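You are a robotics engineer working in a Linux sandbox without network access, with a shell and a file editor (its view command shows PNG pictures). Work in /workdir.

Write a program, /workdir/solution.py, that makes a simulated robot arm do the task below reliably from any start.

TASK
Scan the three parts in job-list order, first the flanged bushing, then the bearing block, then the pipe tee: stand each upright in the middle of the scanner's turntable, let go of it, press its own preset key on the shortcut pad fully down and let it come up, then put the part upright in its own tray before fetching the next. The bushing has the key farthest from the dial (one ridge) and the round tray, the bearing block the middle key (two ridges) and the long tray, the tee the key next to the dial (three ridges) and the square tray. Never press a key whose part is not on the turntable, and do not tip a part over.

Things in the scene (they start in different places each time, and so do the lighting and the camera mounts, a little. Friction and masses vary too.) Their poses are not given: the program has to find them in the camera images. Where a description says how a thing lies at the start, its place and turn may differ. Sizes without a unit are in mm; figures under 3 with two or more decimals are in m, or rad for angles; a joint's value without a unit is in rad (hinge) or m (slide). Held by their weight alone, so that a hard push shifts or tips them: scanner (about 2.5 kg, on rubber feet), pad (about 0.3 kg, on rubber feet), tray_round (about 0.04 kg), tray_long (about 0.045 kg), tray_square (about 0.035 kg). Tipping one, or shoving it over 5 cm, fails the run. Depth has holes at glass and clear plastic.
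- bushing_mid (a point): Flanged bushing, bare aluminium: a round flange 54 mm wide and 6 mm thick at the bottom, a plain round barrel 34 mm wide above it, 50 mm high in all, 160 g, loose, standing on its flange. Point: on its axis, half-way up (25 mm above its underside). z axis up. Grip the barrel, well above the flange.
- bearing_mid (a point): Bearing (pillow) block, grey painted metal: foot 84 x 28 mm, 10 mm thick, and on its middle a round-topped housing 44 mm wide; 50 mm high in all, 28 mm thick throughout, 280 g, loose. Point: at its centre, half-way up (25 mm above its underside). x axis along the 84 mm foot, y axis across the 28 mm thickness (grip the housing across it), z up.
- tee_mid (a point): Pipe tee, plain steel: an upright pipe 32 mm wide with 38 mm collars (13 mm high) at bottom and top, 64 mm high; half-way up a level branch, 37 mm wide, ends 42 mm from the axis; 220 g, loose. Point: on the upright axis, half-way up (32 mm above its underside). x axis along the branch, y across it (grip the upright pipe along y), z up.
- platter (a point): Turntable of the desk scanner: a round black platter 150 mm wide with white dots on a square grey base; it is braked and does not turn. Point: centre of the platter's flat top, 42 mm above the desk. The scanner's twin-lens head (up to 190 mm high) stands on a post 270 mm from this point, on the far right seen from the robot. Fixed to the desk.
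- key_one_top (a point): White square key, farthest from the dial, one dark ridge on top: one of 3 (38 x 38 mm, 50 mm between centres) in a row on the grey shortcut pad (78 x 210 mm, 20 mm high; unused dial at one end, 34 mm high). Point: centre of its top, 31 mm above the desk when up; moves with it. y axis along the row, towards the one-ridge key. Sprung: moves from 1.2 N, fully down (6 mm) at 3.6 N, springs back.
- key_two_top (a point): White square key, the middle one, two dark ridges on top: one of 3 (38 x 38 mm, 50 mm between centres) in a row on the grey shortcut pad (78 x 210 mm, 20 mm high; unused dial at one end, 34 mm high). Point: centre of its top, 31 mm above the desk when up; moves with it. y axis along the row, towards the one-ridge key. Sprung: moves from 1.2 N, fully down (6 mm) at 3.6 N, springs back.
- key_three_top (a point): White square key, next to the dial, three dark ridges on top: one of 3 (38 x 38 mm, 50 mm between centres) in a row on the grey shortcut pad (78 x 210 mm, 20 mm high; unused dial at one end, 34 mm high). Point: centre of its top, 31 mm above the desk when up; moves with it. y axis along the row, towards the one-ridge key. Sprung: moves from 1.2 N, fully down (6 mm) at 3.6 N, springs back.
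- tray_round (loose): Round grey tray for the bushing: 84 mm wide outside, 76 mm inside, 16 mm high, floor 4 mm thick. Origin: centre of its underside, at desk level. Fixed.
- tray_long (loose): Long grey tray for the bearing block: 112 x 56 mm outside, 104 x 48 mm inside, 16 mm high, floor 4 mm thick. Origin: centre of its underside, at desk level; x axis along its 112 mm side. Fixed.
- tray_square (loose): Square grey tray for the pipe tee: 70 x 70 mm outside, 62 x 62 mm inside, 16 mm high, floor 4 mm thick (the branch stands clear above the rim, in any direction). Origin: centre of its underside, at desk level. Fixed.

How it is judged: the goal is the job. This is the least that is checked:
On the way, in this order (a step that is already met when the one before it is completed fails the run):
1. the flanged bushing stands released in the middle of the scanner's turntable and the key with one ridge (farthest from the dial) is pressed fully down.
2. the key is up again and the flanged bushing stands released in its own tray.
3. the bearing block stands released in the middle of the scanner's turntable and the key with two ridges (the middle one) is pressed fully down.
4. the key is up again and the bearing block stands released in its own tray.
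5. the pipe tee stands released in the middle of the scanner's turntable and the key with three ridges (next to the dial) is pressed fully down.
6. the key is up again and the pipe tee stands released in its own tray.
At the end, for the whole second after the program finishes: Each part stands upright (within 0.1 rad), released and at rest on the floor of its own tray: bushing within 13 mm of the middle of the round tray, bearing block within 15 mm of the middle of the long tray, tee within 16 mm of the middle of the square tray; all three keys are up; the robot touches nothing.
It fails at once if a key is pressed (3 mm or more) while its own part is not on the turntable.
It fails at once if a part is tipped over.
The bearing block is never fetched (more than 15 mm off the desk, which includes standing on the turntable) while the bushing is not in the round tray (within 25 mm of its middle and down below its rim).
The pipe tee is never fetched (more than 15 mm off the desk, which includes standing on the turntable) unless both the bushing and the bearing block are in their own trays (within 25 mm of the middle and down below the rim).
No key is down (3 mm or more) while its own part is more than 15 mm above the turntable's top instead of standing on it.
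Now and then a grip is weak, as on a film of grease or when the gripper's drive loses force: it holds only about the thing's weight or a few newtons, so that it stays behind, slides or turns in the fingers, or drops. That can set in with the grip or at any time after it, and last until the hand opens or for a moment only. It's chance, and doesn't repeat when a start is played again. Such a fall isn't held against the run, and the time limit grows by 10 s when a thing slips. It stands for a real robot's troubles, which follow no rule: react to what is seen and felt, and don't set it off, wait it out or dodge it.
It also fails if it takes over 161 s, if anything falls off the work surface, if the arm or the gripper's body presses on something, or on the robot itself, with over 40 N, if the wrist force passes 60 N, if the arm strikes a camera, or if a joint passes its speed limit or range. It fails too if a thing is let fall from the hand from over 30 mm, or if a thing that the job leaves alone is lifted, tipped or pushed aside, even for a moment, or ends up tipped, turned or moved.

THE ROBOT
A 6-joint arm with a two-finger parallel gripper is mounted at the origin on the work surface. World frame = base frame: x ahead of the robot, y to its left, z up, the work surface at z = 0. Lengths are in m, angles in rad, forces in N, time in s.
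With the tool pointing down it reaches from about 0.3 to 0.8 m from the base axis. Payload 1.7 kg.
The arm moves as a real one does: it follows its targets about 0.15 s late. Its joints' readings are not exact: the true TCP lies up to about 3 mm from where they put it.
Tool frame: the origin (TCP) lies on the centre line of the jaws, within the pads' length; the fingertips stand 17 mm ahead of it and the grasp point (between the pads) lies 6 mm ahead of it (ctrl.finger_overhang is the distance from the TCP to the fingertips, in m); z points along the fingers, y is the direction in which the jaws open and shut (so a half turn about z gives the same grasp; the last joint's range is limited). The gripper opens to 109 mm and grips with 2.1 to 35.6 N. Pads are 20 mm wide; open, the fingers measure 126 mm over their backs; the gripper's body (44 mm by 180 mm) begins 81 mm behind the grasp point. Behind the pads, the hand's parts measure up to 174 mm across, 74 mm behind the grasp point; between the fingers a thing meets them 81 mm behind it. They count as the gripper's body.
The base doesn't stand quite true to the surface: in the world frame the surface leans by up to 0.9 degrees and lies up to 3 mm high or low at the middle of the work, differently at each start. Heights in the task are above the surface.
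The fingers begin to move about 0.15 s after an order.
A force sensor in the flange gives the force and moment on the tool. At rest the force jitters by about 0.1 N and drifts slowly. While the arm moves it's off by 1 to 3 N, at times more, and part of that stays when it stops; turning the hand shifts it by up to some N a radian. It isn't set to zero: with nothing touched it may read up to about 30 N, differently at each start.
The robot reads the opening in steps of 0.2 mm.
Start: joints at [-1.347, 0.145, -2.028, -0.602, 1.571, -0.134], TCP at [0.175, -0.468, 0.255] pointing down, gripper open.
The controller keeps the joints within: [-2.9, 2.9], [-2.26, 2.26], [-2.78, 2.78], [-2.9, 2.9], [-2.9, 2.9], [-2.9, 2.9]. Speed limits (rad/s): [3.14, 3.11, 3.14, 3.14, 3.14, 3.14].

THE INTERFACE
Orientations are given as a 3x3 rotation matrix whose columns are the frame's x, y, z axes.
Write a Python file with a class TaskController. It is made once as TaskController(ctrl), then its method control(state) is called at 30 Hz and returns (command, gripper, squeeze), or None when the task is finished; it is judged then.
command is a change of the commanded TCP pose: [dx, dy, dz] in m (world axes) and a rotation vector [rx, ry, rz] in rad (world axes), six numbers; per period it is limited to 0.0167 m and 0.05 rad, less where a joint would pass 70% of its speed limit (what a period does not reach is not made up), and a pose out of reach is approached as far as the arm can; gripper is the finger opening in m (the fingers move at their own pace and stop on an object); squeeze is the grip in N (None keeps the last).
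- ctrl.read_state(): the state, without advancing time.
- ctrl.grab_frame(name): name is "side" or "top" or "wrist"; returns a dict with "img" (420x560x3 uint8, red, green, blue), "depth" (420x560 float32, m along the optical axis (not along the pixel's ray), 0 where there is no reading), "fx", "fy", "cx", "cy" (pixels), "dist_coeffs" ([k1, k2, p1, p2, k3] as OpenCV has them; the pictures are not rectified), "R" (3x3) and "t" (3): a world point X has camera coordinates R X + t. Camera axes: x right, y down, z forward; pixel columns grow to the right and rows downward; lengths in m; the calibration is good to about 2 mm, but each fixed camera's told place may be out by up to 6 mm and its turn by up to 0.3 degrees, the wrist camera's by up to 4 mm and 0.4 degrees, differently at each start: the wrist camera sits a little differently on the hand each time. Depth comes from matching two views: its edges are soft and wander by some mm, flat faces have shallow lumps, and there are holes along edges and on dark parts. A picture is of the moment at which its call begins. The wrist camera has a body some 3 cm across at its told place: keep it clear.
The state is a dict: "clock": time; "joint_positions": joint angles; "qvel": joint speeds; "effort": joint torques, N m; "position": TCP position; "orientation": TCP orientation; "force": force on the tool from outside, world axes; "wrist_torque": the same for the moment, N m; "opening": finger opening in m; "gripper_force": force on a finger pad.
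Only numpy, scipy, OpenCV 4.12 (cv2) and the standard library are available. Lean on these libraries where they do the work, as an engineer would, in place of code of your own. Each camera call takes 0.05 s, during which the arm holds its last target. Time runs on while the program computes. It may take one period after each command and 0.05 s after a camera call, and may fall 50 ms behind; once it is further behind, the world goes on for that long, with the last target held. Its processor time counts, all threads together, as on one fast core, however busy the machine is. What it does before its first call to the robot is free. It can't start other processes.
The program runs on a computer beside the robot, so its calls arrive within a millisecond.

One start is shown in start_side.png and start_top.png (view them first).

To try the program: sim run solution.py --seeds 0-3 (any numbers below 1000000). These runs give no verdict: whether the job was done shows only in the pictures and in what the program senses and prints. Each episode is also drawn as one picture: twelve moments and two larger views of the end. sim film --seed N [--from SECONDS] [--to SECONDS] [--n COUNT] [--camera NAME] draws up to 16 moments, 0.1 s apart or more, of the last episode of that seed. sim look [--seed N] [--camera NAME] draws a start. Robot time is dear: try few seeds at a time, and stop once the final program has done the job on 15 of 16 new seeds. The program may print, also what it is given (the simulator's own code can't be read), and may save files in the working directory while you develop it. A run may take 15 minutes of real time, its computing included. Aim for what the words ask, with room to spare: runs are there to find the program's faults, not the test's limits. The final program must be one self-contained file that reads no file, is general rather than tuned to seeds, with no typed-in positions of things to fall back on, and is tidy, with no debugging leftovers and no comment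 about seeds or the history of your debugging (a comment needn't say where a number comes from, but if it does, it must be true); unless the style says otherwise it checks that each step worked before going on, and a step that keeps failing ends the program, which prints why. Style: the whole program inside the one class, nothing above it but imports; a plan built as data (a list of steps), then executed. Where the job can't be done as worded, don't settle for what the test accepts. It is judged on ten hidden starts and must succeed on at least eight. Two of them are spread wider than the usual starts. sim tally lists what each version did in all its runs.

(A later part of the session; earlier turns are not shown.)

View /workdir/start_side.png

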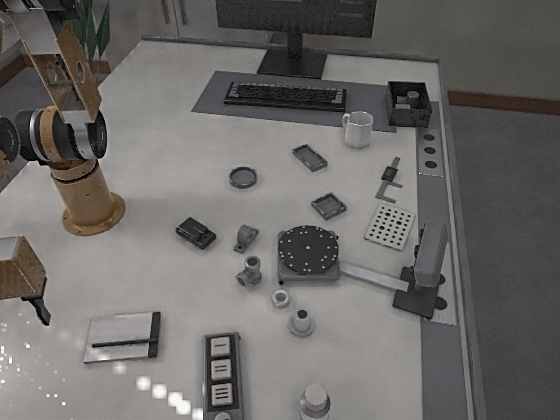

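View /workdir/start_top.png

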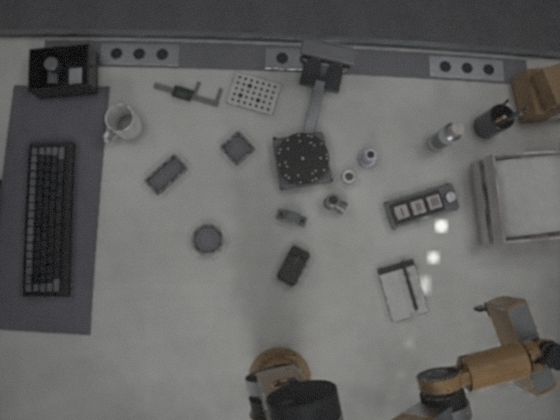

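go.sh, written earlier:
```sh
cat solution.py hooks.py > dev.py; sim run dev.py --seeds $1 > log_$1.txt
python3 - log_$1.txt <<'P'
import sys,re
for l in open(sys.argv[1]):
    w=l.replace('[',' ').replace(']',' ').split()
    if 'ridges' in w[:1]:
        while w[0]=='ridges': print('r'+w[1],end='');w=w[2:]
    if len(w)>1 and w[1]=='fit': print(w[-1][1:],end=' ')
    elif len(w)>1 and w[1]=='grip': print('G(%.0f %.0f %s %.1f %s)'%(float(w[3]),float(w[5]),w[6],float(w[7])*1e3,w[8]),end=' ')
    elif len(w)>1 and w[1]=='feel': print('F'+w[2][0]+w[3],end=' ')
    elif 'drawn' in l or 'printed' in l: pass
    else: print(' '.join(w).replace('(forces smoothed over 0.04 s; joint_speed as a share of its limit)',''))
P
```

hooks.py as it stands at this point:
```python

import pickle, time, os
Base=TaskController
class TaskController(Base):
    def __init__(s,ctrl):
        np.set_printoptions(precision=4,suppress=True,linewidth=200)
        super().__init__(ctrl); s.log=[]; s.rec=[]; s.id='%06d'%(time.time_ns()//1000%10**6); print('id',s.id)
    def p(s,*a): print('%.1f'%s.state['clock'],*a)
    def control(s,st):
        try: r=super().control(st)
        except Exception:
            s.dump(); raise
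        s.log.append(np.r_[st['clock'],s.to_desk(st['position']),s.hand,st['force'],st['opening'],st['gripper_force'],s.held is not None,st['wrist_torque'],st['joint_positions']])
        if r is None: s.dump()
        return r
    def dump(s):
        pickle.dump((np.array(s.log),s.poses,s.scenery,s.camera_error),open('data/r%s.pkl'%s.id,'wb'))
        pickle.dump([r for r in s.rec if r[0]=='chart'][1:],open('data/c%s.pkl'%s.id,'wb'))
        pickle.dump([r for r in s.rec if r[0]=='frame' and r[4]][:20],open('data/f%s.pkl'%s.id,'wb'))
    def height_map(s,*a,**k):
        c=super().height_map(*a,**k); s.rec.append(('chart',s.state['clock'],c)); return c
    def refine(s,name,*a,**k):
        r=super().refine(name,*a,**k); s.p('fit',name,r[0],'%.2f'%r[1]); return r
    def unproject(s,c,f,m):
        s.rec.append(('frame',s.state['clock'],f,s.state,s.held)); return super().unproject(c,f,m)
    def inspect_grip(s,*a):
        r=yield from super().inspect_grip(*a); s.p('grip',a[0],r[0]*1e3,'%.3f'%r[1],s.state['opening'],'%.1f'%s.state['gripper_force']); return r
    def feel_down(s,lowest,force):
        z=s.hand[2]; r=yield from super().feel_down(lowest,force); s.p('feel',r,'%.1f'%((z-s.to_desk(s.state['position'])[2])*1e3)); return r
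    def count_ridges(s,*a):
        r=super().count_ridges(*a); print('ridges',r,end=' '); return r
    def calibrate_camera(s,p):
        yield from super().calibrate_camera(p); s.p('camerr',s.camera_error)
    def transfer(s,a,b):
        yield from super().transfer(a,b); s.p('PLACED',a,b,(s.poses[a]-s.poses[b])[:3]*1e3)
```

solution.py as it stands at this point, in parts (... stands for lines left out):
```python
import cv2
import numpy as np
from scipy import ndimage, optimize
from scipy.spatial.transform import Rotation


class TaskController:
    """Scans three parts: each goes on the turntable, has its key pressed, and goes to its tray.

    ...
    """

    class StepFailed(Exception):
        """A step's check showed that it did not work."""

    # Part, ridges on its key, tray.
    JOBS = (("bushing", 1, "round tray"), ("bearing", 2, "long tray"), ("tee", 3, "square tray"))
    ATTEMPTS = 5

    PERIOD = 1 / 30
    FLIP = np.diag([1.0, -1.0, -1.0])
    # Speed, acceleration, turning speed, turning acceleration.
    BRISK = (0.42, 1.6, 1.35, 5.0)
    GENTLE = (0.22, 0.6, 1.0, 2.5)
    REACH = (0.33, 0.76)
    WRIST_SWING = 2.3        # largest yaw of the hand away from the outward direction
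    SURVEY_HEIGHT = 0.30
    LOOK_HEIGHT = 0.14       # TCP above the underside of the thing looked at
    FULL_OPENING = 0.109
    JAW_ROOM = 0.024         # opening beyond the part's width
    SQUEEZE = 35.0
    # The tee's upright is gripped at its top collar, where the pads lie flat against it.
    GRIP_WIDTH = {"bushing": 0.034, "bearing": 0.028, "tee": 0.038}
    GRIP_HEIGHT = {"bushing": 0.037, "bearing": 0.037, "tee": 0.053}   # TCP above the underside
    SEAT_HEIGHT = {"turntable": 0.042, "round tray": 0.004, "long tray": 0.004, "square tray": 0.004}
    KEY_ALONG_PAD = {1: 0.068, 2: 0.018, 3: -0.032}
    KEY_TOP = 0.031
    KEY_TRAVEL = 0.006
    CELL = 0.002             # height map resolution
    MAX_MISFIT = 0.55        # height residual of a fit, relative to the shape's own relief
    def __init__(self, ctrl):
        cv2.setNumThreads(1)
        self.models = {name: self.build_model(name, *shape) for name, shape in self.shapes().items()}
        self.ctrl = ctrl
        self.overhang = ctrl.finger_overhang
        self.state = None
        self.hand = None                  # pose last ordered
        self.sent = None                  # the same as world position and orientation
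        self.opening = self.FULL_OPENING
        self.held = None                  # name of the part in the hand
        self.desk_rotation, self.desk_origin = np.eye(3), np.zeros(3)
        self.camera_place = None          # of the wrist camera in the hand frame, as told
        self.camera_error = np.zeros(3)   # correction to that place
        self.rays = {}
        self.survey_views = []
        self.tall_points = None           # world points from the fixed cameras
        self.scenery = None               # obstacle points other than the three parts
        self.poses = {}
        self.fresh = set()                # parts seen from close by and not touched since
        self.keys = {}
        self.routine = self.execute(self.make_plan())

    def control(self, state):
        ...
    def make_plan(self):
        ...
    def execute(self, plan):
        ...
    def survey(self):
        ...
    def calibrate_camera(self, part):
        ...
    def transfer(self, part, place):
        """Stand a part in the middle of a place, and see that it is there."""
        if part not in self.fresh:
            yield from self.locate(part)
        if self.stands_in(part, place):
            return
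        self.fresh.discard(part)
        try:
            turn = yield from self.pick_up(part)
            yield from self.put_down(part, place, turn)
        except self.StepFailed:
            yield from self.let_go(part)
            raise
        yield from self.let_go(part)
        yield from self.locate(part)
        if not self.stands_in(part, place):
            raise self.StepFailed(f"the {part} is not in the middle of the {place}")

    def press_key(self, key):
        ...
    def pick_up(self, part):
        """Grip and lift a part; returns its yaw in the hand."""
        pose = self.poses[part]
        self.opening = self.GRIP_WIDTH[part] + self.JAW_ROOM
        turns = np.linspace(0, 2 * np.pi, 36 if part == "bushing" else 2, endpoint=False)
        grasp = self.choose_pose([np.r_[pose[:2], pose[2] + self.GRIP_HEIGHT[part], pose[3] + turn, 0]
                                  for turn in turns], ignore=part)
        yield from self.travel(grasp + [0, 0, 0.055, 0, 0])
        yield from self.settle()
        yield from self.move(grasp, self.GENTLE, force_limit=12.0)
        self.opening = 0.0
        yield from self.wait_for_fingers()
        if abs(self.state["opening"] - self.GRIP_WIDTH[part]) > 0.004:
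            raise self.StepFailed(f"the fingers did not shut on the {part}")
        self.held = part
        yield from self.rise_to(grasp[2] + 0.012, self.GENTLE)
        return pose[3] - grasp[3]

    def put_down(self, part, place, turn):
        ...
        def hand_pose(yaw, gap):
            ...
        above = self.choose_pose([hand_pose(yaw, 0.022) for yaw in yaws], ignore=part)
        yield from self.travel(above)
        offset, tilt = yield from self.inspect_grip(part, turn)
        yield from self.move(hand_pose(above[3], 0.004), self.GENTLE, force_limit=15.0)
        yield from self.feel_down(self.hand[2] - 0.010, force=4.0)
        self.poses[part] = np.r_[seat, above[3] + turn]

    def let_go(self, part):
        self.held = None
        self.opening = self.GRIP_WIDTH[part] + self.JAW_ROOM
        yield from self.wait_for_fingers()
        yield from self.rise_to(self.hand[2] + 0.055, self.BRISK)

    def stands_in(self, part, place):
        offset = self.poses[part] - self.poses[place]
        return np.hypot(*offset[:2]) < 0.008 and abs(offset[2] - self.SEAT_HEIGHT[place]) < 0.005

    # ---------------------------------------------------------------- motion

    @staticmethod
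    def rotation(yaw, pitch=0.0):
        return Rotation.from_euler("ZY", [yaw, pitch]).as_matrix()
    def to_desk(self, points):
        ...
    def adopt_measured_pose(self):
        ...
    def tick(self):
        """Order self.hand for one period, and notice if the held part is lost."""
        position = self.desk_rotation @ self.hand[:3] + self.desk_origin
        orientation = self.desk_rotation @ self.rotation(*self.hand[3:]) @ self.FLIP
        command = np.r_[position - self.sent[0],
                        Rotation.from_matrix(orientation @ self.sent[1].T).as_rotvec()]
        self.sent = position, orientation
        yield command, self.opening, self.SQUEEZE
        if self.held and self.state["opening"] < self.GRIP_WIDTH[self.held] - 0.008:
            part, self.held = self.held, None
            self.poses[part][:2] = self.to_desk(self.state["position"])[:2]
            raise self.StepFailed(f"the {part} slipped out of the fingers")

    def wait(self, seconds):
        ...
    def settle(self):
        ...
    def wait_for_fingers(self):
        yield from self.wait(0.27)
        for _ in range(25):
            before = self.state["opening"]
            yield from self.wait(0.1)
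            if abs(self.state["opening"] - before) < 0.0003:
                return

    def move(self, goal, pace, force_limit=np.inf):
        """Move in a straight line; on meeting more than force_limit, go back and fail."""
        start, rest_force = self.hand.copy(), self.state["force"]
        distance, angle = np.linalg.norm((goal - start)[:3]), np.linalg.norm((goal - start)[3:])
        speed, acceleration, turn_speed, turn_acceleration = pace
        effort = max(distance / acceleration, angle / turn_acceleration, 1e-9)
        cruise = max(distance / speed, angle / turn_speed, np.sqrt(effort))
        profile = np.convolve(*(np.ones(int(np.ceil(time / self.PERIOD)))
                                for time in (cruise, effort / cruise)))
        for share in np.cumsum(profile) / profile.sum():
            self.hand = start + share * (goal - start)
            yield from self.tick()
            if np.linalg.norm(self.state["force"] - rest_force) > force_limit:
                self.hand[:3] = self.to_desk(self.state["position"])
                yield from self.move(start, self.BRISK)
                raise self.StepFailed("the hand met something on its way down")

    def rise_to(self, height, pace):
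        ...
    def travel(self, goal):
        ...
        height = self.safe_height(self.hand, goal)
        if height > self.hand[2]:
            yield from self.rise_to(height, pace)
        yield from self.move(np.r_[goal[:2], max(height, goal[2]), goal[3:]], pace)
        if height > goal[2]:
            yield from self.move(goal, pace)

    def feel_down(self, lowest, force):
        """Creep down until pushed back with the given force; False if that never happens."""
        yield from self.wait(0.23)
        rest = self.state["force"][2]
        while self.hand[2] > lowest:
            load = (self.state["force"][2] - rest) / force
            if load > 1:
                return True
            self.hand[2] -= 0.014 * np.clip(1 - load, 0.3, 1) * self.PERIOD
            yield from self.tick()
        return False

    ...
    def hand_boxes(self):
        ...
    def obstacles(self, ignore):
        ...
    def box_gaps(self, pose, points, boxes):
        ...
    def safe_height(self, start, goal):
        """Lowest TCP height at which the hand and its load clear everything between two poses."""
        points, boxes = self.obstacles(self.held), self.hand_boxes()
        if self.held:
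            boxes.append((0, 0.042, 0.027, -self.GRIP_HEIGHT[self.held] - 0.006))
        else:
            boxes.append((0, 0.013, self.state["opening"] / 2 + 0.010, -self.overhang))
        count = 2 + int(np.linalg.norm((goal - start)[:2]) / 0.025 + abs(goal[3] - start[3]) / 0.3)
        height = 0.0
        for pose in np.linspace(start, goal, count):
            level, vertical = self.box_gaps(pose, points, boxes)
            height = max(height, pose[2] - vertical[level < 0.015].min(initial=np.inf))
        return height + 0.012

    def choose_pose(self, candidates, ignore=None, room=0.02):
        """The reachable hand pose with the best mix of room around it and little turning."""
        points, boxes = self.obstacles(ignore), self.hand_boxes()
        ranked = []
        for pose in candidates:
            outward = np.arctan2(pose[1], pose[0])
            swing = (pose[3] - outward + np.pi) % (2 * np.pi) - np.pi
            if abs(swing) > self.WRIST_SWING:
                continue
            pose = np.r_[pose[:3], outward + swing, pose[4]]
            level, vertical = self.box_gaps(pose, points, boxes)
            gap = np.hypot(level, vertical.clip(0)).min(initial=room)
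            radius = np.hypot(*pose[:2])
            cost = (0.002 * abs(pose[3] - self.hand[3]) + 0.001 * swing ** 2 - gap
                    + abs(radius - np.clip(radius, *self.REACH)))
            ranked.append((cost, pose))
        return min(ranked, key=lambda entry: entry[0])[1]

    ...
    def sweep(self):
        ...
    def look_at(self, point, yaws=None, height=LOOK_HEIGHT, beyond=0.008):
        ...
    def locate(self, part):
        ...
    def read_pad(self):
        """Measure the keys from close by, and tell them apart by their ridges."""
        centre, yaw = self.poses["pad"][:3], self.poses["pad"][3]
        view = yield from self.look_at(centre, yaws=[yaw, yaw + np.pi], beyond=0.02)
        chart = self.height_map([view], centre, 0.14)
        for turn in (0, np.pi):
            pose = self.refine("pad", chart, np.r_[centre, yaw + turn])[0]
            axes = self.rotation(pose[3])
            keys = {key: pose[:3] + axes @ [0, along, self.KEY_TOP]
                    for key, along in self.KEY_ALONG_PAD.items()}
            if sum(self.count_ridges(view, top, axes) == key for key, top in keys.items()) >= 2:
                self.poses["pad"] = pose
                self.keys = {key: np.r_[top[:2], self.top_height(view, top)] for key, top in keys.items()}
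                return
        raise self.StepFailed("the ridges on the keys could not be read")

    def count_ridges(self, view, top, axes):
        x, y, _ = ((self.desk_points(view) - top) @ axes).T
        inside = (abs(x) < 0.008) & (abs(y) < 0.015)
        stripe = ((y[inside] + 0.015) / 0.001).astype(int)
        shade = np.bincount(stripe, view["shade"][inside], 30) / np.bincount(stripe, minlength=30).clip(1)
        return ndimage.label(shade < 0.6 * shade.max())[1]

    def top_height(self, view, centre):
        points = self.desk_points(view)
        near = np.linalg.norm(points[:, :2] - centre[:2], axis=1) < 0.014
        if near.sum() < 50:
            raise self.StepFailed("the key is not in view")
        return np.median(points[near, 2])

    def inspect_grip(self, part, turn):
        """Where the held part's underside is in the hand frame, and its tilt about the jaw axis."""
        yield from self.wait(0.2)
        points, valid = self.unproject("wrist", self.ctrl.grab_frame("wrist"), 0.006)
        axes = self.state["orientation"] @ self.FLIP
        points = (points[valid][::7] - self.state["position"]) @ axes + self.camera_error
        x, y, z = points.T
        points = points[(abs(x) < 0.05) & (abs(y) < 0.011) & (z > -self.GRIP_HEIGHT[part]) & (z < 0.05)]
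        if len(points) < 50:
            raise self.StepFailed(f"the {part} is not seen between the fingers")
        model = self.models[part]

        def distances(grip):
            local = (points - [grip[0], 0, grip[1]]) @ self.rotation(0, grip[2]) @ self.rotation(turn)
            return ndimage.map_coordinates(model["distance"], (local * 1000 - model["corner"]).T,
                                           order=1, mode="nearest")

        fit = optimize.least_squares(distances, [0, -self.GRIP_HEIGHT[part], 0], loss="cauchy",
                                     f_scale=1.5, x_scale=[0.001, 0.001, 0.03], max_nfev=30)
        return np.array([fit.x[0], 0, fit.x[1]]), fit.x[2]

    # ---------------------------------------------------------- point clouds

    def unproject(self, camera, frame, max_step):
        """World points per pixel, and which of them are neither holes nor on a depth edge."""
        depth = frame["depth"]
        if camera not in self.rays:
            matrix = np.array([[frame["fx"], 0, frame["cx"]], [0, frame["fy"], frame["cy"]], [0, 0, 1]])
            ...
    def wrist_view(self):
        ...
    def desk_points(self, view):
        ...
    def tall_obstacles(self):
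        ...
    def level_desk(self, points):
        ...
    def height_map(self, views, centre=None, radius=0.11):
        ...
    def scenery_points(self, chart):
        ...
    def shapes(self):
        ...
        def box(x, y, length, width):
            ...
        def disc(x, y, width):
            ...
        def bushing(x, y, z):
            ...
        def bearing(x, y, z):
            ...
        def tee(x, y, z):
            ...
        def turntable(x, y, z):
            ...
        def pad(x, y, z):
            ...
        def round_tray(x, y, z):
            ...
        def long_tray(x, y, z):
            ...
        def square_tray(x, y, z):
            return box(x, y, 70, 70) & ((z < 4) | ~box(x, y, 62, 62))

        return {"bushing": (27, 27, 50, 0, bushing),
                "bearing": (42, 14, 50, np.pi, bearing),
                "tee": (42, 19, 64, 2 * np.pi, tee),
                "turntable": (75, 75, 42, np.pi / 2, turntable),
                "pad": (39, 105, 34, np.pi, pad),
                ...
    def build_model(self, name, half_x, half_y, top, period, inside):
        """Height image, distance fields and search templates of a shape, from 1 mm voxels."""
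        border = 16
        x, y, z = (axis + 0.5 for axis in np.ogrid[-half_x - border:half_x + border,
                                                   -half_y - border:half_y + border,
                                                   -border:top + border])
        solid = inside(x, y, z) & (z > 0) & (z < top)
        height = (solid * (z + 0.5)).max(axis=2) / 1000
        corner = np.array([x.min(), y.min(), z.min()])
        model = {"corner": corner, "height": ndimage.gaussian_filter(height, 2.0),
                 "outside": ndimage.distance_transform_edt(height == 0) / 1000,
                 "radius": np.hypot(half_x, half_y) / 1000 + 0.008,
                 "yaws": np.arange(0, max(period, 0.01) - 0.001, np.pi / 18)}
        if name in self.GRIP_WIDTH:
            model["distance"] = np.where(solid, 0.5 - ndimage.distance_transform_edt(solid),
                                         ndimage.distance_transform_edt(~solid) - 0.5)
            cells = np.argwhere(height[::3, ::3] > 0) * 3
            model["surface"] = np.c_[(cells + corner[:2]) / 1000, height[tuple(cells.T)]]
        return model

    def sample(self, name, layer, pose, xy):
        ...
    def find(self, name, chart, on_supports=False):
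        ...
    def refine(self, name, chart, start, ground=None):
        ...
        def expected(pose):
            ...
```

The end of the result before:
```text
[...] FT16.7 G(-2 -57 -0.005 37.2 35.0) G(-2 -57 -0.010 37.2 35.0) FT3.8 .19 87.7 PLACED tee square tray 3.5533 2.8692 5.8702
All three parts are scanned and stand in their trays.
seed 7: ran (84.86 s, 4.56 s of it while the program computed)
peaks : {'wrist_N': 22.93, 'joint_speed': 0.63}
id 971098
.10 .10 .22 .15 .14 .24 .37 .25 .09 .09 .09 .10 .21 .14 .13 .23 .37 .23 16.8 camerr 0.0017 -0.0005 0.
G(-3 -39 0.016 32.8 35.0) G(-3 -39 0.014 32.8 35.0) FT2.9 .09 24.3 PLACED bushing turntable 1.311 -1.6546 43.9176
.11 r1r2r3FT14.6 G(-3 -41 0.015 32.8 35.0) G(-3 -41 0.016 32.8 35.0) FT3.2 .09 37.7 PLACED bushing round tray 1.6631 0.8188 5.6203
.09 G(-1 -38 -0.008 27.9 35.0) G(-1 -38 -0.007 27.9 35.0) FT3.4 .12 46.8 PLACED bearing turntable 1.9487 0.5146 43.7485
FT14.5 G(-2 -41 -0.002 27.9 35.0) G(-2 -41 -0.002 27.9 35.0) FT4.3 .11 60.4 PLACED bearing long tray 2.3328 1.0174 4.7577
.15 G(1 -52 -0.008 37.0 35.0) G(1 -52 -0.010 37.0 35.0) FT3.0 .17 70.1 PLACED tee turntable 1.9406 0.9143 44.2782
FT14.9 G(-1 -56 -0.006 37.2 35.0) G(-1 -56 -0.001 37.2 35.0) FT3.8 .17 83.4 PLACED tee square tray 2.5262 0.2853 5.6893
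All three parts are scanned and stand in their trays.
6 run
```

```bash
cd /workdir; cat > sl.py <<'E'
import pickle,numpy as np,sys
for i in sys.argv[1:]:
  L=pickle.load(open(f'data/r{i}.pkl','rb'))[0]
  from scipy import ndimage as N
  w=N.binary_dilation((L[:,14]>0)&(L[:,13]<33),iterations=7)
  for s in N.find_objects(N.label(w)[0]):
    print(i);X=L[s[0]]
    for l in list(X[:24:2])+list(X[24::7]): print('  %.2f xyz %.0f %.0f %.0f fz %.1f op %.1f g %.1f'%(l[0],*(l[1:4]*1e3),l[11],l[12]*1e3,l[13]))
E
python3 sl.py 505858 528419 544396 267125; sim film --seed 6 --from 65 --to 67.4 --n 12 --camera wrist;  sim film --seed 3 --from 41.4 --to 44.7 --n 12 --camera wrist
```

```text
505858
  19.07 xyz 489 25 39 fz -21.6 op 35.9 g 0.0
  19.13 xyz 489 25 39 fz -22.3 op 32.8 g 35.0
  19.20 xyz 490 25 39 fz -22.3 op 32.8 g 35.0
  19.27 xyz 489 25 39 fz -22.4 op 32.8 g 35.0
  19.33 xyz 489 25 39 fz -22.5 op 33.0 g 22.4
  19.40 xyz 490 25 40 fz -23.9 op 33.0 g 21.2
  19.47 xyz 489 25 42 fz -24.5 op 33.0 g 21.1
  19.53 xyz 489 25 46 fz -24.3 op 33.0 g 21.1
  19.60 xyz 490 25 50 fz -23.6 op 33.0 g 21.1
  19.67 xyz 490 25 52 fz -23.8 op 33.0 g 21.1
  19.78 xyz 490 25 51 fz -24.1 op 33.0 g 21.1
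  19.85 xyz 489 25 51 fz -24.2 op 33.0 g 21.1
  19.92 xyz 489 25 51 fz -24.8 op 33.0 g 21.1
  20.15 xyz 488 25 71 fz -24.9 op 33.0 g 21.1
  20.38 xyz 487 26 97 fz -24.0 op 33.0 g 21.1
  20.62 xyz 498 21 102 fz -23.9 op 33.0 g 21.1
  20.85 xyz 531 5 102 fz -23.9 op 33.0 g 21.1
  21.08 xyz 575 -18 103 fz -23.6 op 33.0 g 21.1
  21.32 xyz 621 -42 104 fz -23.4 op 33.0 g 21.1
  21.55 xyz 664 -64 105 fz -24.2 op 33.0 g 21.1
  21.78 xyz 687 -76 105 fz -23.9 op 33.0 g 21.1
  22.07 xyz 690 -77 105 fz -23.5 op 33.0 g 21.1
  22.30 xyz 689 -77 94 fz -23.3 op 33.0 g 21.1
  22.53 xyz 690 -77 86 fz -23.6 op 33.0 g 21.1
  22.77 xyz 691 -78 87 fz -23.3 op 33.0 g 21.1
  23.00 xyz 691 -78 84 fz -23.2 op 33.0 g 21.1
  23.23 xyz 691 -78 81 fz -19.3 op 33.0 g 21.1
505858
  70.66 xyz 482 -109 56 fz -21.8 op 40.0 g 0.0
  70.72 xyz 482 -109 56 fz -21.9 op 37.0 g 35.0
  70.79 xyz 482 -108 56 fz -21.5 op 37.0 g 35.0
  70.86 xyz 482 -108 56 fz -21.1 op 37.0 g 35.0
  70.92 xyz 482 -108 56 fz -20.5 op 37.4 g 12.7
  70.99 xyz 482 -108 57 fz -23.3 op 37.6 g 12.0
  71.06 xyz 481 -108 59 fz -25.4 op 37.2 g 35.0
  71.12 xyz 481 -108 63 fz -25.1 op 37.2 g 35.0
  71.19 xyz 482 -108 67 fz -24.3 op 37.2 g 35.0
  71.26 xyz 482 -108 68 fz -24.2 op 37.2 g 35.0
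528419
  33.83 xyz 550 114 99 fz -0.7 op 32.8 g 35.0
  33.89 xyz 548 129 99 fz -1.8 op 32.8 g 35.0
  33.96 xyz 546 143 101 fz -1.2 op 32.8 g 35.0
  34.02 xyz 545 158 102 fz 0.1 op 32.8 g 35.0
  34.09 xyz 544 172 103 fz -0.8 op 33.1 g 9.7
  34.16 xyz 541 187 102 fz -1.6 op 32.8 g 35.0
  34.23 xyz 539 201 102 fz -0.6 op 32.8 g 35.0
  34.29 xyz 537 216 102 fz -1.2 op 32.8 g 35.0
  34.36 xyz 535 230 102 fz -0.9 op 32.8 g 35.0
528419
  41.67 xyz 623 -167 39 fz 0.7 op 34.9 g 0.0
  41.74 xyz 623 -168 39 fz 0.9 op 27.9 g 35.0
  41.81 xyz 623 -167 39 fz 0.2 op 27.9 g 35.0
  41.88 xyz 623 -167 39 fz 0.3 op 27.9 g 35.0
  41.94 xyz 623 -167 39 fz 0.6 op 27.9 g 14.9
  42.01 xyz 623 -167 39 fz 0.4 op 27.9 g 13.9
  42.08 xyz 623 -167 40 fz -0.7 op 27.9 g 13.8
  42.14 xyz 623 -167 43 fz -1.4 op 27.9 g 13.8
  42.21 xyz 623 -167 48 fz -1.4 op 27.9 g 13.8
  42.27 xyz 624 -167 51 fz -0.9 op 27.9 g 13.8
  42.34 xyz 624 -167 52 fz -1.1 op 27.9 g 13.8
  42.46 xyz 624 -167 52 fz 0.9 op 27.9 g 13.8
  42.52 xyz 624 -167 51 fz 1.1 op 27.9 g 13.8
  42.76 xyz 623 -167 51 fz 1.1 op 27.9 g 13.8
  42.99 xyz 623 -167 50 fz 1.6 op 27.9 g 13.8
  43.23 xyz 622 -167 45 fz 2.4 op 27.9 g 13.8
  43.46 xyz 622 -166 42 fz 2.1 op 27.9 g 13.8
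  43.69 xyz 622 -166 39 fz 1.7 op 27.9 g 13.8
544396
  64.16 xyz 444 26 56 fz -8.5 op 37.0 g 35.0
  64.22 xyz 443 26 59 fz -9.2 op 37.0 g 35.0
  64.29 xyz 443 26 63 fz -8.2 op 37.0 g 35.0
  64.36 xyz 444 26 66 fz -8.0 op 37.0 g 35.0
  64.42 xyz 444 26 67 fz -7.9 op 37.2 g 24.9
  64.54 xyz 443 26 66 fz -8.2 op 37.2 g 35.0
  64.61 xyz 443 27 66 fz -8.8 op 37.2 g 35.0
  64.67 xyz 442 27 67 fz -8.9 op 37.2 g 35.0
267125
  64.11 xyz 487 -124 57 fz 2.7 op 40.0 g 0.0
  64.17 xyz 487 -124 57 fz 3.3 op 37.2 g 35.0
  64.24 xyz 487 -124 57 fz 3.3 op 37.2 g 35.0
  64.31 xyz 487 -124 57 fz 3.8 op 37.2 g 35.0
  64.38 xyz 487 -123 57 fz 3.1 op 37.8 g 5.9
  64.44 xyz 487 -123 57 fz 2.0 op 37.8 g 4.9
  64.51 xyz 486 -123 59 fz 1.4 op 37.8 g 4.8
  64.58 xyz 486 -123 62 fz 1.6 op 37.8 g 4.8
  64.64 xyz 487 -123 66 fz 1.6 op 37.8 g 4.8
  64.71 xyz 487 -123 68 fz 1.7 op 37.8 g 4.8
  64.83 xyz 487 -123 68 fz 2.3 op 37.8 g 4.8
  64.89 xyz 486 -123 68 fz 2.1 op 37.8 g 4.8
  64.96 xyz 486 -122 68 fz 0.9 op 37.8 g 4.8
  65.19 xyz 484 -122 87 fz 1.3 op 12.5 g 0.0
picture: /workdir/pics/part_1_6.png
picture: /workdir/pics/part_2_3.png
```

View /workdir/pics/part_1_6.png

View /workdir/pics/part_2_3.png

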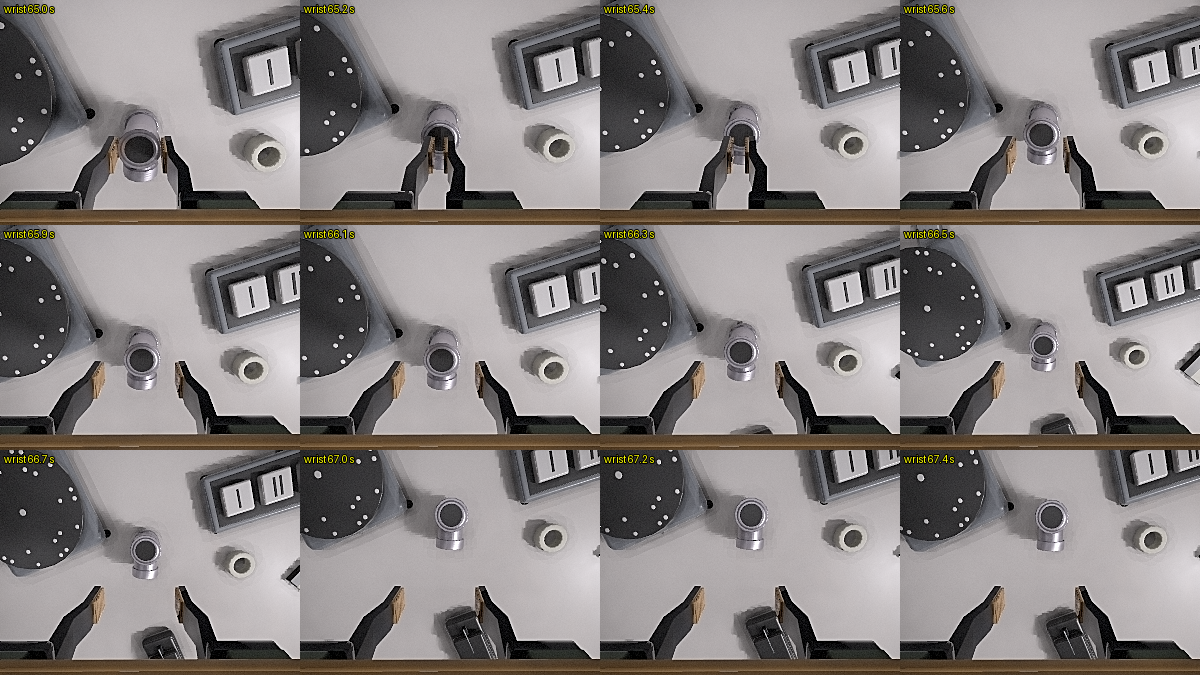

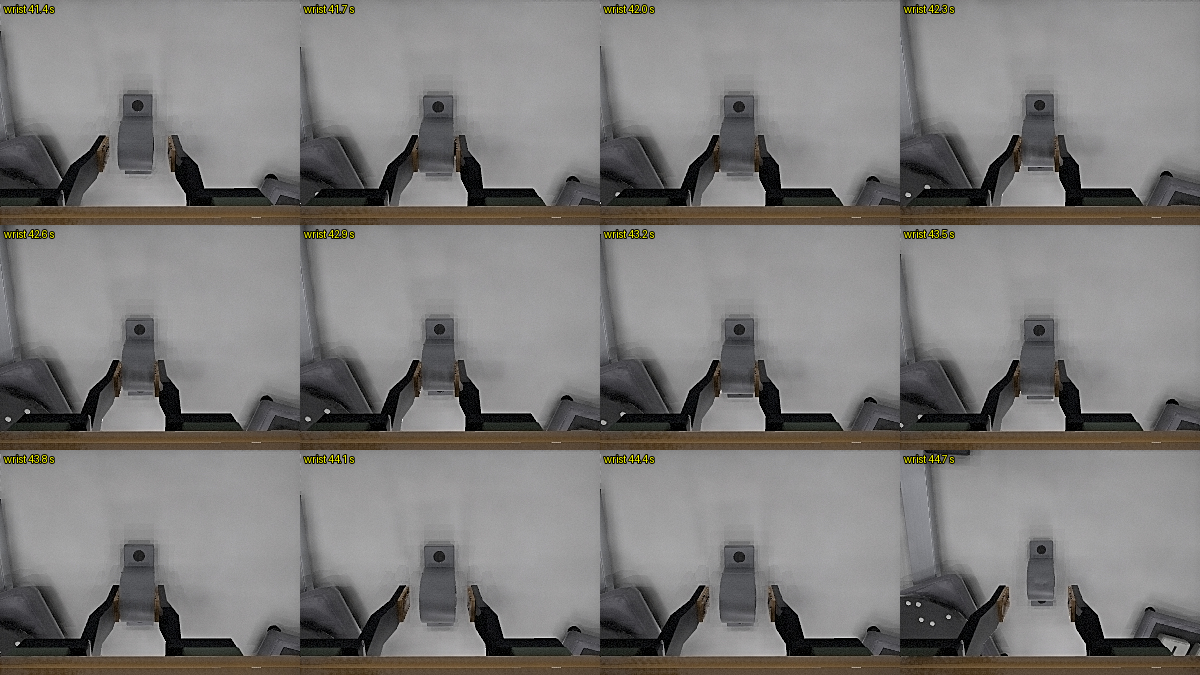

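```bash
cd /workdir; python3 - <<'E'
s=open('solution.py').read()
def r(a,b):
    global s
    assert a in s,a
    s=s.replace(a,b)
def block(a,b,new):
    global s
    i=s.index(a);j=s.index(b,i);s=s[:i]+new+s[j:]
r('"pad": (39, 105, 34, np.pi, pad)','"pad": (39, 105, 34, 2 * np.pi, pad)')
r('ATTEMPTS = 5','ATTEMPTS = 4')
r('BRISK = (0.42, 1.6, 1.35, 5.0)','BRISK = (0.38, 1.6, 1.25, 5.0)')
r('''        self.held = None                  # name of the part in the hand
''','''        self.held = None                  # name of the part in the hand
        self.held_offset = None           # its underside, in the hand frame
        self.held_yaw = self.held_tilt = 0.0
''')
r('''            turn = yield from self.pick_up(part)
            yield from self.put_down(part, place, turn)
''','''            yield from self.pick_up(part)
            seat = yield from self.carry_to(place)
            yield from self.set_down(seat)
''')
r('''"""Grip and lift a part; returns its yaw in the hand."""''','''"""Grip a part and lift it just clear; it is put back if the grip does not hold."""''')
block('        self.held = part\n','    def let_go','''        self.held, self.held_yaw = part, pose[3] - grasp[3]
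        yield from self.rise_to(grasp[2] + 0.014, self.GENTLE)
        yield from self.inspect_grip()
        if self.grip_is_weak() or self.held_offset[2] < -self.GRIP_HEIGHT[part] - 0.009:
            yield from self.set_down(np.r_[self.held_underside()[:2], pose[2]])
            raise self.StepFailed(f"the grip on the {part} is weak")

    def carry_to(self, place):
        """Bring the held part above a place, or above the nearest level spot if the grip
        fails on the way. Returns the point where it is to stand."""
        seat = self.seat(place)
        count = 2 if place == "long tray" else 36
        yaws = self.poses[place][3] + np.linspace(0, 2 * np.pi, count, endpoint=False)
        for _ in range(self.ATTEMPTS):
            above = self.choose_pose([self.upright_pose(seat, yaw, 0.022) for yaw in yaws], self.held)
            arrived = yield from self.travel(above, until=self.grip_is_weak)
            if not arrived and self.grip_is_weak():
                break
            yield from self.inspect_grip()
            if arrived:
                return seat
        spot = self.nearest_level_spot(seat)
        yield from self.travel(above if np.allclose(spot, seat) else
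                               self.upright_pose(spot, self.hand[3], 0.018))
        yield from self.inspect_grip()
        return spot

    def set_down(self, seat):
        """Lower the held part until it is felt to stand, and roll it upright if it leans."""
        for gap in (0.004, 0.0, 0.0):
            yield from self.move(self.upright_pose(seat, self.hand[3], gap), self.GENTLE,
                                 until=self.push_exceeds(10.0))
            yield from self.feel_down(seat[2] - (self.held_underside() - self.hand[:3])[2] - 0.008, force=4.0)
            yield from self.inspect_grip()
            seat = np.r_[self.held_underside()[:2], seat[2]]
            if abs(self.hand[4] + self.held_tilt) < 0.1:
                break
        self.poses[self.held] = np.r_[seat, self.hand[3] + self.held_yaw]

''')
r('''    def stands_in(self, part, place):
        offset = self.poses[part] - self.poses[place]
        return np.hypot(*offset[:2]) < 0.008 and abs(offset[2] - self.SEAT_HEIGHT[place]) < 0.005
''','''    def grip_is_weak(self):
        return self.state["gripper_force"] < 0.8 * self.SQUEEZE

    def lose_part(self):
        """Note where to look for the part that has left the hand, and fail the step."""
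        part, self.held = self.held, None
        self.poses[part][:3] = np.r_[self.hand[:2], self.SEAT_HEIGHT["turntable"]]
        raise self.StepFailed(f"the {part} slipped out of the fingers")

    def held_underside(self):
        return self.hand[:3] + self.rotation(*self.hand[3:]) @ self.held_offset

    def upright_pose(self, seat, yaw, gap):
        """The hand pose that holds the part upright, a gap above a seat."""
        pitch = np.clip(-self.held_tilt, -0.6, 0.6)
        return np.r_[seat + [0, 0, gap] - self.rotation(yaw, pitch) @ self.held_offset, yaw, pitch]

    def seat(self, place):
        return self.poses[place][:3] + [0, 0, self.SEAT_HEIGHT[place]]

    def stands_in(self, part, place):
        offset = self.poses[part][:3] - self.seat(place)
        return np.hypot(*offset[:2]) < 0.008 and abs(offset[2]) < 0.005
''')
r('''        yield from self.move(grasp, self.GENTLE, force_limit=12.0)
''','''        if not (yield from self.move(grasp, self.GENTLE, until=self.push_exceeds(10.0))):
            yield from self.rise_to(grasp[2] + 0.055, self.BRISK)
            raise self.StepFailed("the hand met something on its way down")
''')
block('            part, self.held = self.held, None\n            self.poses[part][:2]','\n    def wait(','            self.lose_part()\n')
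block('    def move(self','    def feel_down','''    def push_exceeds(self, limit):
        """A test for whether the force on the tool has changed by more than a limit since now."""
        rest = self.state["force"]
        return lambda: np.linalg.norm(self.state["force"] - rest) > limit

    def move(self, goal, pace, until=None):
        """Move in a straight line; False if cut short because the test `until` came true."""
        start = self.hand.copy()
        distance, angle = np.linalg.norm((goal - start)[:3]), np.linalg.norm((goal - start)[3:])
        speed, acceleration, turn_speed, turn_acceleration = pace
        shortest = np.sqrt(max(distance / acceleration, angle / turn_acceleration, 1e-9))
        cruise = max(distance / speed, angle / turn_speed, shortest)
        ramp = shortest ** 2 / cruise
        speeds = np.convolve(*(np.ones(int(np.ceil(time / self.PERIOD))) for time in (cruise, ramp)))
        for share in np.cumsum(speeds) / speeds.sum():
            self.hand = start + share * (goal - start)
            yield from self.tick()
            if until and until():
                self.hand[2] = max(self.hand[2], self.to_desk(self.state["position"])[2])
                yield from self.wait(0.1)
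                return False
        return True

    def rise_to(self, height, pace):
        yield from self.move(np.r_[self.hand[:2], height, self.hand[3:]], pace)

    def travel(self, goal, until=None):
        """Go up, across and down, no higher than the things on the way require."""
        height = self.safe_height(self.hand, goal)
        waypoints = [np.r_[pose[:2], height, pose[3:]] for pose in (self.hand, goal) if pose[2] < height]
        for pose in waypoints + [goal]:
            if not (yield from self.move(pose, self.GENTLE if self.held else self.BRISK, until)):
                return False
        return True

''')
r('''            boxes.append((0, 0.042, 0.027, -self.GRIP_HEIGHT[self.held] - 0.006))''','''            lowest = self.held_offset[2] - 0.042 * abs(self.held_tilt) - 0.004
            boxes.append((self.held_offset[0], 0.042, 0.027, lowest))''')
r('''    def choose_pose(self''','''    def nearest_level_spot(self, goal):
        """The closest of the goal, the turntable's middle and the free places on the desk."""
        grid = self.hand[:2] + np.mgrid[-6:7, -6:7].reshape(2, -1).T * 0.015
        points = self.obstacles(self.held)[:, :2]
        room = spatial.cKDTree(points[abs(points - self.hand[:2]).max(axis=1) < 0.17]).query(grid)[0]
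        radius = np.linalg.norm(grid, axis=1)
        free = grid[(room > 0.06) & (radius > self.REACH[0] + 0.05) & (radius < self.REACH[1] - 0.1)]
        spots = np.vstack([goal, self.seat("turntable"), np.c_[free, np.zeros(len(free))]])
        return spots[np.linalg.norm(spots[:, :2] - self.hand[:2], axis=1).argmin()]

    def choose_pose(self''')
r('import ndimage, optimize','import ndimage, optimize, spatial')
block('        for turn in (0, np.pi):','    def count_ridges','''        pose, misfit = min((self.refine("pad", chart, np.r_[centre, yaw + turn]) for turn in (0, np.pi)),
                           key=lambda fit: fit[1])
        axes = self.rotation(pose[3])
        keys = {key: pose[:3] + axes @ [0, along, self.KEY_TOP] for key, along in self.KEY_ALONG_PAD.items()}
        agreeing = sum(self.count_ridges(view, top, axes) == key for key, top in keys.items())
        if misfit > self.MAX_MISFIT or agreeing < 2:
            raise self.StepFailed("the ridges on the keys do not match the pad's shape")
        self.poses["pad"] = pose
        self.keys = {key: np.r_[top[:2], self.top_height(view, top)] for key, top in keys.items()}

''')
r('"""Measure the keys from close by, and tell them apart by their ridges."""','"""Measure the keys from close by, and confirm their order by their ridges."""')
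block('    def inspect_grip','    # ---------------------------------------------------------- point','''    def inspect_grip(self):
        """Measure how the held part sits between the pads, where it can slide and tilt."""
        yield from self.wait(0.17)
        model = self.models[self.held]
        points, valid = self.unproject("wrist", self.ctrl.grab_frame("wrist"), 0.006)
        axes = self.state["orientation"] @ self.FLIP
        points = (points[valid][::11] - self.state["position"]) @ axes + self.camera_error
        points = points[(abs(points) < [0.055, 0.010, 0.1]).all(axis=1) & (points[:, 2] < 0.04)]
        between = points[(abs(points[:, 0]) < 0.012) & (points[:, 2] > -self.overhang - 0.003)]
        if len(between) < 15:
            self.lose_part()
        top = np.percentile(between[:, 2], 70)
        points = points[points[:, 2] > top - model["top"] + 0.003]

        def distances(grip):
            local = (points - [grip[0], 0, grip[1]]) @ self.rotation(0, grip[2]) @ unturn
            return ndimage.map_coordinates(model["distance"], (local * 1000 - model["corner"]).T,
                                           order=1, mode="nearest")

        unturn = self.rotation(self.held_yaw)
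        starts = [(shift - model["top"] * np.sin(tilt), top - model["top"] * np.cos(tilt), tilt)
                  for shift in np.linspace(-0.009, 0.009, 7) for tilt in np.linspace(-0.45, 0.45, 7)]
        start = min(starts, key=lambda grip: abs(distances(grip)).clip(0, 5).sum())
        fit = optimize.least_squares(distances, start, loss="cauchy", f_scale=1.5,
                                     x_scale=[0.001, 0.001, 0.03], ftol=1e-4, max_nfev=20)
        self.held_offset, self.held_tilt = np.array([fit.x[0], 0, fit.x[1]]), fit.x[2]

''')
r('model = {"corner": corner, ','model = {"corner": corner, "top": top / 1000, ')
r('"tee": 0.053}','"tee": 0.051}')
open('solution.py','w').write(s)
s=open('hooks.py').read()
r("s.p('grip',a[0],r[0]*1e3,'%.3f'%r[1],","s.p('grip',s.held,s.held_offset*1e3,'%.2f'%s.held_tilt,")
s+='''    def nearest_level_spot(s,g):
        r=super().nearest_level_spot(g); s.p('LANDING',s.hand,r); return r
'''
open('hooks.py','w').write(s)
E
bash go.sh 8-15
```

```text
seed 8: ran (98.82 s, 3.55 s of it while the program computed)
peaks : {'wrist_N': 17.84, 'joint_speed': 0.5}
id 482399
.10 .13 .12 .13 .11 .24 .28 .29 .08 .08 .11 .13 .13 .12 .11 .26 .30 .29 17.0 camerr 0.0027 0.0007 0.
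G(-3 -40 0.01 33.1 18.7) FF9.7 G(-4 -34 0.03 33.1 18.7) 22.9 s: transfer(bushing, turntable) failed: the grip on the bushing is weak
.10 G(-4 -41 0.02 32.8 35.0) G(-3 -41 0.01 32.8 35.0) FT4.3 G(-4 -41 0.03 32.8 35.0) .10 31.1 PLACED bushing turntable 3.4338 -0.8343 43.2193
.11 .28 r1r2r3FT15.4 G(-1 -53 0.01 33.3 2.6) FF9.8 G(-2 -47 0.01 33.3 2.6) 42.0 s: transfer(bushing, round tray) failed: the grip on the bushing is weak
.08 G(-4 -42 0.02 32.8 35.0) G(-3 -42 0.01 32.8 35.0) FT4.8 G(-4 -41 0.03 32.8 35.0) .10 51.5 PLACED bushing round tray 3.335 2.0969 4.6788
.08 G(-1 -39 -0.01 27.9 35.0) G(-1 -40 -0.01 27.9 35.0) FT4.7 G(-1 -39 -0.02 27.9 35.0) .10 60.6 PLACED bearing turntable 2.0297 1.6948 42.5738
FT15.7 G(-1 -39 -0.01 27.9 35.0) G(-1 -40 -0.01 27.9 35.0) FT5.0 G(-1 -39 -0.01 27.9 35.0) .11 74.7 PLACED bearing long tray 1.0916 1.7916 4.3164
.15 G(2 -51 -0.01 36.9 35.0) G(3 -51 -0.01 36.9 35.0) FT4.5 G(3 -51 -0.01 36.9 35.0) .14 84.2 PLACED tee turntable 1.2637 1.774 43.1369
FT15.9 G(-0 -53 -0.01 37.0 35.0) G(-0 -53 -0.01 37.0 35.0) FT4.7 G(-0 -53 -0.01 37.0 35.0) .16 97.3 PLACED tee square tray 1.1821 1.6652 4.9789
All three parts are scanned and stand in their trays.
seed 9: ran (92.52 s, 4.97 s of it while the program computed)
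peaks : {'wrist_N': 21.56, 'joint_speed': 0.58}
id 346735
.10 .08 .19 .14 .13 .35 .33 .25 .10 .10 .11 .09 .17 .14 .13 .35 .32 .26 17.9 camerr 0.001 0.0028 0.
G(-4 -38 0.01 32.8 35.0) G(-4 -38 0.01 32.8 35.0) FT1.7 G(-5 -38 0.03 32.8 35.0) .09 25.8 PLACED bushing turntable 1.9298 -3.7379 44.9571
.15 .32 r1r2r3FT13.8 G(-4 -40 0.02 32.8 35.0) G(-4 -40 0.02 32.8 35.0) FT2.1 G(-4 -40 0.03 32.8 35.0) .10 40.2 PLACED bushing round tray 3.6876 2.0308 6.6213
.10 G(-0 -38 -0.00 27.9 35.0) G(-0 -38 -0.01 27.9 35.0) FT2.2 G(0 -38 -0.01 27.9 35.0) .11 50.0 PLACED bearing turntable 3.1033 0.249 44.5091
FT13.9 G(-2 -40 -0.01 27.9 27.6) FT4.8 G(-2 -39 -0.01 27.9 27.6) 59.6 s: transfer(bearing, long tray) failed: the grip on the bearing is weak
.11 G(-3 -39 -0.00 27.9 35.0) G(-3 -39 -0.00 27.9 35.0) FT2.7 G(-3 -39 -0.01 27.9 35.0) .10 68.7 PLACED bearing long tray 2.7075 -0.6375 6.0932
.19 G(-3 -52 0.02 37.0 35.0) G(-3 -52 0.02 37.0 35.0) FT1.6 G(-4 -52 0.03 37.0 35.0) .18 77.7 PLACED tee turntable 2.617 1.0815 45.5384
FT14.0 G(-3 -54 0.02 37.0 35.0) G(-3 -54 0.02 37.0 35.0) FT1.8 G(-4 -54 0.04 37.0 35.0) .19 91.0 PLACED tee square tray 2.748 2.0425 7.3233
All three parts are scanned and stand in their trays.
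seed 10: ran (88.53 s, 5.06 s of it while the program computed)
peaks : {'wrist_N': 17.15, 'joint_speed': 0.46}
id 364583
.10 .10 .20 .16 .16 .38 .36 .32 .08 .10 .08 .11 .18 .14 .16 .37 .34 .31 18.2 camerr 0.0038 -0.002 0.
G(-4 -39 0.02 32.8 35.0) G(-4 -39 0.02 32.8 35.0) FT2.4 G(-4 -39 0.04 32.8 35.0) .08 25.9 PLACED bushing turntable 2.6232 -1.6107 44.1495
.13 .30 r1r2r3FT11.9 G(-3 -39 0.01 32.8 35.0) G(-3 -39 0.01 32.8 35.0) FT3.8 G(-4 -39 0.03 32.8 35.0) .07 41.2 PLACED bushing round tray 2.1647 1.5023 4.6428
.10 G(-3 -41 0.00 27.9 34.9) G(-3 -41 -0.00 27.9 34.9) FT3.1 G(-3 -41 0.00 27.9 35.0) .10 50.9 PLACED bearing turntable 3.7508 1.0451 43.8217
FT11.5 G(-3 -40 -0.00 27.9 35.0) G(-2 -40 -0.00 27.9 35.0) FT3.8 G(-2 -40 -0.01 27.9 35.0) .09 64.4 PLACED bearing long tray 2.6698 1.6777 4.8114
.19 G(-1 -52 0.02 36.7 35.0) G(-1 -52 0.02 36.7 35.0) FT2.6 G(-2 -52 0.04 36.7 35.0) .20 73.4 PLACED tee turntable 2.8318 0.3686 44.5088
FT11.5 G(-3 -53 0.02 36.9 35.0) G(-3 -53 0.02 36.9 35.0) FT3.3 G(-4 -53 0.04 36.9 35.0) .18 87.0 PLACED tee square tray 2.1803 1.6081 5.6141
All three parts are scanned and stand in their trays.
seed 11: ran (86.71 s, 4.84 s of it while the program computed)
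peaks : {'wrist_N': 24.39, 'joint_speed': 0.49}
id 358436
.08 .13 .25 .17 .13 .27 .28 .35 .10 .09 .08 .11 .18 .14 .12 .24 .27 .34 18.0 camerr 0.0047 0.0029 0.
G(-3 -38 0.02 32.8 35.0) G(-3 -38 0.02 32.8 35.0) FT2.2 G(-3 -38 0.04 32.8 35.0) .08 25.5 PLACED bushing turntable 1.8788 -2.0075 44.11
.13 .30 r1r2r3FT11.6 G(-3 -40 0.02 32.8 35.0) G(-3 -40 0.02 32.8 35.0) FT2.4 G(-4 -40 0.03 32.8 35.0) .08 39.0 PLACED bushing round tray 1.948 1.3428 6.0769
.09 G(-1 -38 -0.01 27.9 35.0) G(-1 -38 -0.01 27.9 35.0) FT3.1 G(-1 -38 -0.01 27.9 35.0) .12 48.1 PLACED bearing turntable 3.0187 0.1389 43.9576
FT11.9 G(-2 -41 -0.01 27.9 35.0) G(-3 -41 -0.00 27.9 35.0) FT3.1 G(-2 -41 -0.01 27.9 35.0) .11 62.0 PLACED bearing long tray 2.7091 1.5101 5.4924
.15 G(-1 -52 -0.01 36.9 35.0) G(-1 -52 -0.01 36.9 35.0) FT2.6 G(-1 -52 -0.01 36.9 35.0) .16 71.0 PLACED tee turntable 2.9222 -0.398 44.7906
FT12.5 G(-2 -54 -0.00 37.0 35.0) G(-2 -54 -0.01 37.0 35.0) FT2.9 G(-3 -54 -0.00 37.0 35.0) .15 85.2 PLACED tee square tray 3.106 2.8617 6.2219
All three parts are scanned and stand in their trays.
seed 12: ran (88.77 s, 5.07 s of it while the program computed)
peaks : {'wrist_N': 19.0, 'joint_speed': 0.44}
id 740789
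.10 .09 .15 .12 .14 .29 .32 .30 .09 .09 .10 .10 .15 .12 .14 .29 .32 .30 18.1 camerr 0.0002 0.0004 0.
G(0 -38 0.00 32.8 35.0) G(-0 -38 0.00 32.8 35.0) FT4.0 G(-0 -38 0.01 32.8 35.0) .08 26.5 PLACED bushing turntable 0.0257 -0.6687 43.2356
.11 .29 r1r2r3FT17.1 G(-1 -39 0.01 32.8 35.0) G(-1 -39 0.00 32.8 35.0) FT4.7 G(-1 -39 0.00 32.8 35.0) .09 40.4 PLACED bushing round tray 2.2103 2.3709 4.4362
.09 G(0 -38 -0.01 27.9 35.0) G(-0 -38 -0.01 27.9 35.0) FT4.3 G(0 -38 -0.02 27.9 35.0) .10 49.3 PLACED bearing turntable 2.5273 -0.5966 42.7779
FT17.3 G(1 -40 -0.01 27.9 35.0) G(1 -40 -0.01 27.9 35.0) FT5.1 G(1 -40 -0.01 27.9 35.0) .10 62.8 PLACED bearing long tray 2.4021 2.0572 4.0395
.17 G(2 -53 -0.01 37.0 35.0) G(2 -53 -0.02 37.0 35.0) FT3.9 G(2 -53 -0.02 37.0 35.0) .16 72.4 PLACED tee turntable 1.8951 1.3528 43.4532
FT17.1 G(0 -54 -0.01 37.2 35.0) G(0 -54 -0.01 37.2 35.0) FT5.2 G(0 -54 -0.01 37.2 35.0) .17 87.3 PLACED tee square tray 2.1362 2.4676 4.5397
All three parts are scanned and stand in their trays.
seed 13: ran (88.81 s, 5.92 s of it while the program computed)
peaks : {'wrist_N': 15.36, 'joint_speed': 0.45}
id 248486
.07 .12 .16 .12 .11 .28 .31 .28 .08 .08 .09 .13 .16 .12 .12 .28 .30 .29 19.3 camerr 0.0009 0.0035 0.
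G(-1 -38 0.01 32.8 35.0) G(-1 -38 0.01 32.8 35.0) FT3.7 G(-2 -38 0.02 32.8 35.0) .08 27.4 PLACED bushing turntable 0.8261 -2.6794 43.5409
.12 .29 r1r2r3FT15.8 G(-3 -42 0.01 32.8 35.0) G(-3 -42 0.01 32.8 35.0) FT4.0 G(-3 -42 0.02 32.8 35.0) .10 41.1 PLACED bushing round tray 2.7756 -0.5045 5.2813
.10 G(-1 -40 -0.01 27.9 35.0) G(-1 -40 -0.01 27.9 35.0) FT4.3 G(-1 -40 -0.02 27.9 35.0) .09 49.9 PLACED bearing turntable 1.9625 -1.1282 42.8347
FT16.0 G(-3 -42 -0.01 27.9 35.0) G(-3 -42 -0.01 27.9 35.0) FT4.2 G(-3 -42 -0.01 27.9 35.0) .10 62.8 PLACED bearing long tray 3.5314 1.4981 4.8228
.14 G(0 -51 0.02 37.0 35.0) G(0 -51 0.02 37.0 35.0) FT3.9 G(-1 -51 0.03 37.0 35.0) .17 72.2 PLACED tee turntable 1.9405 1.0299 43.7149
FT16.3 G(0 -56 0.02 37.2 35.0) G(-5 -57 0.10 37.2 35.0) G(-5 -57 0.10 37.2 35.0) FT3.8 G(-6 -57 0.12 37.2 35.0) .18 87.4 PLACED tee square tray 3.1774 2.245 5.9065
All three parts are scanned and stand in their trays.
seed 14: ran (90.84 s, 5.61 s of it while the program computed)
peaks : {'wrist_N': 19.24, 'joint_speed': 0.54}
id 202685
.07 .09 .19 .14 .14 .31 .26 .39 .09 .09 .09 .11 .17 .12 .14 .28 .25 .40 18.8 camerr 0.0029 0.0015 0.
G(-3 -40 0.01 32.8 35.0) G(-3 -40 0.01 32.8 35.0) FT4.3 G(-3 -40 0.02 32.8 35.0) .09 26.5 PLACED bushing turntable 3.1298 -1.1885 43.4522
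.11 .28 r1r2r3FT15.7 G(-2 -39 0.00 32.8 35.0) G(-3 -39 0.01 32.8 35.0) FT5.1 G(-3 -39 0.01 32.8 35.0) .09 41.2 PLACED bushing round tray 1.3886 0.9933 4.4078
.11 G(-0 -39 -0.02 27.9 35.0) G(0 -39 -0.02 27.9 35.0) FT4.4 G(0 -39 -0.02 27.9 35.0) .10 50.7 PLACED bearing turntable 2.5152 1.8282 42.9703
FT15.6 G(-2 -40 -0.01 27.9 35.0) G(-2 -40 -0.01 27.9 35.0) FT5.3 G(-1 -40 -0.02 27.9 35.0) .10 64.3 PLACED bearing long tray 1.9406 1.1867 3.9313
.17 G(1 -52 -0.01 37.0 35.0) G(0 -53 -0.01 37.0 35.0) FT4.2 G(1 -52 -0.02 37.0 35.0) .14 74.6 PLACED tee turntable 3.4115 -0.979 43.6621
FT15.6 G(-1 -53 -0.01 37.0 35.0) G(-1 -53 -0.01 37.0 35.0) FT5.2 G(-1 -53 -0.01 37.0 35.0) .16 89.4 PLACED tee square tray 2.0712 2.0123 4.7756
All three parts are scanned and stand in their trays.
seed 15: ran (98.67 s, 5.07 s of it while the program computed)
peaks : {'wrist_N': 13.53, 'joint_speed': 0.52}
id 576004
.12 .16 .26 .17 .17 .31 .38 .35 .12 .10 .12 .15 .25 .16 .15 .30 .39 .30 18.4 camerr 0.0015 -0.0029 0.
G(-4 -38 0.03 33.0 24.8) FT5.6 G(-5 -34 0.05 33.0 24.8) 23.6 s: transfer(bushing, turntable) failed: the grip on the bushing is weak
.08 G(-4 -54 0.02 33.1 8.5) FF10.3 G(-3 -46 0.04 33.1 8.5) 29.6 s: transfer(bushing, turntable) failed: the grip on the bushing is weak
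.08 G(-3 -38 0.02 32.8 35.0) G(-3 -38 0.02 32.8 35.0) FT0.1 G(-4 -38 0.04 32.8 35.0) .11 37.3 PLACED bushing turntable 4.1978 -1.8411 46.0417
.14 .29 r1r2r3FT14.3 G(-4 -40 0.02 32.8 35.0) G(-4 -40 0.02 32.8 35.0) FT1.1 G(-5 -40 0.04 32.8 35.0) .11 51.0 PLACED bushing round tray 2.5838 1.6006 6.8222
.10 G(-2 -37 0.00 27.9 35.0) G(-2 -37 0.00 27.9 35.0) FT0.8 G(-2 -37 0.01 27.9 35.0) .10 60.5 PLACED bearing turntable 2.9503 0.6518 45.2755
FT14.3 G(-2 -40 0.00 27.9 35.0) G(-3 -40 0.01 27.9 35.0) FT2.2 G(-3 -40 0.01 27.9 35.0) .12 74.3 PLACED bearing long tray 2.2402 0.8687 5.7127
.18 G(-2 -51 -0.01 37.0 35.0) G(-2 -51 -0.00 37.0 35.0) FT0.3 G(-3 -51 0.00 37.0 35.0) .18 83.6 PLACED tee turntable 3.7414 -0.5944 46.2055
FT14.3 G(-3 -54 -0.01 37.0 35.0) G(-3 -54 -0.01 37.0 35.0) FT1.9 G(-3 -54 0.00 37.0 35.0) .18 97.3 PLACED tee square tray 3.4221 2.0233 6.6578
All three parts are scanned and stand in their trays.
8 run
```

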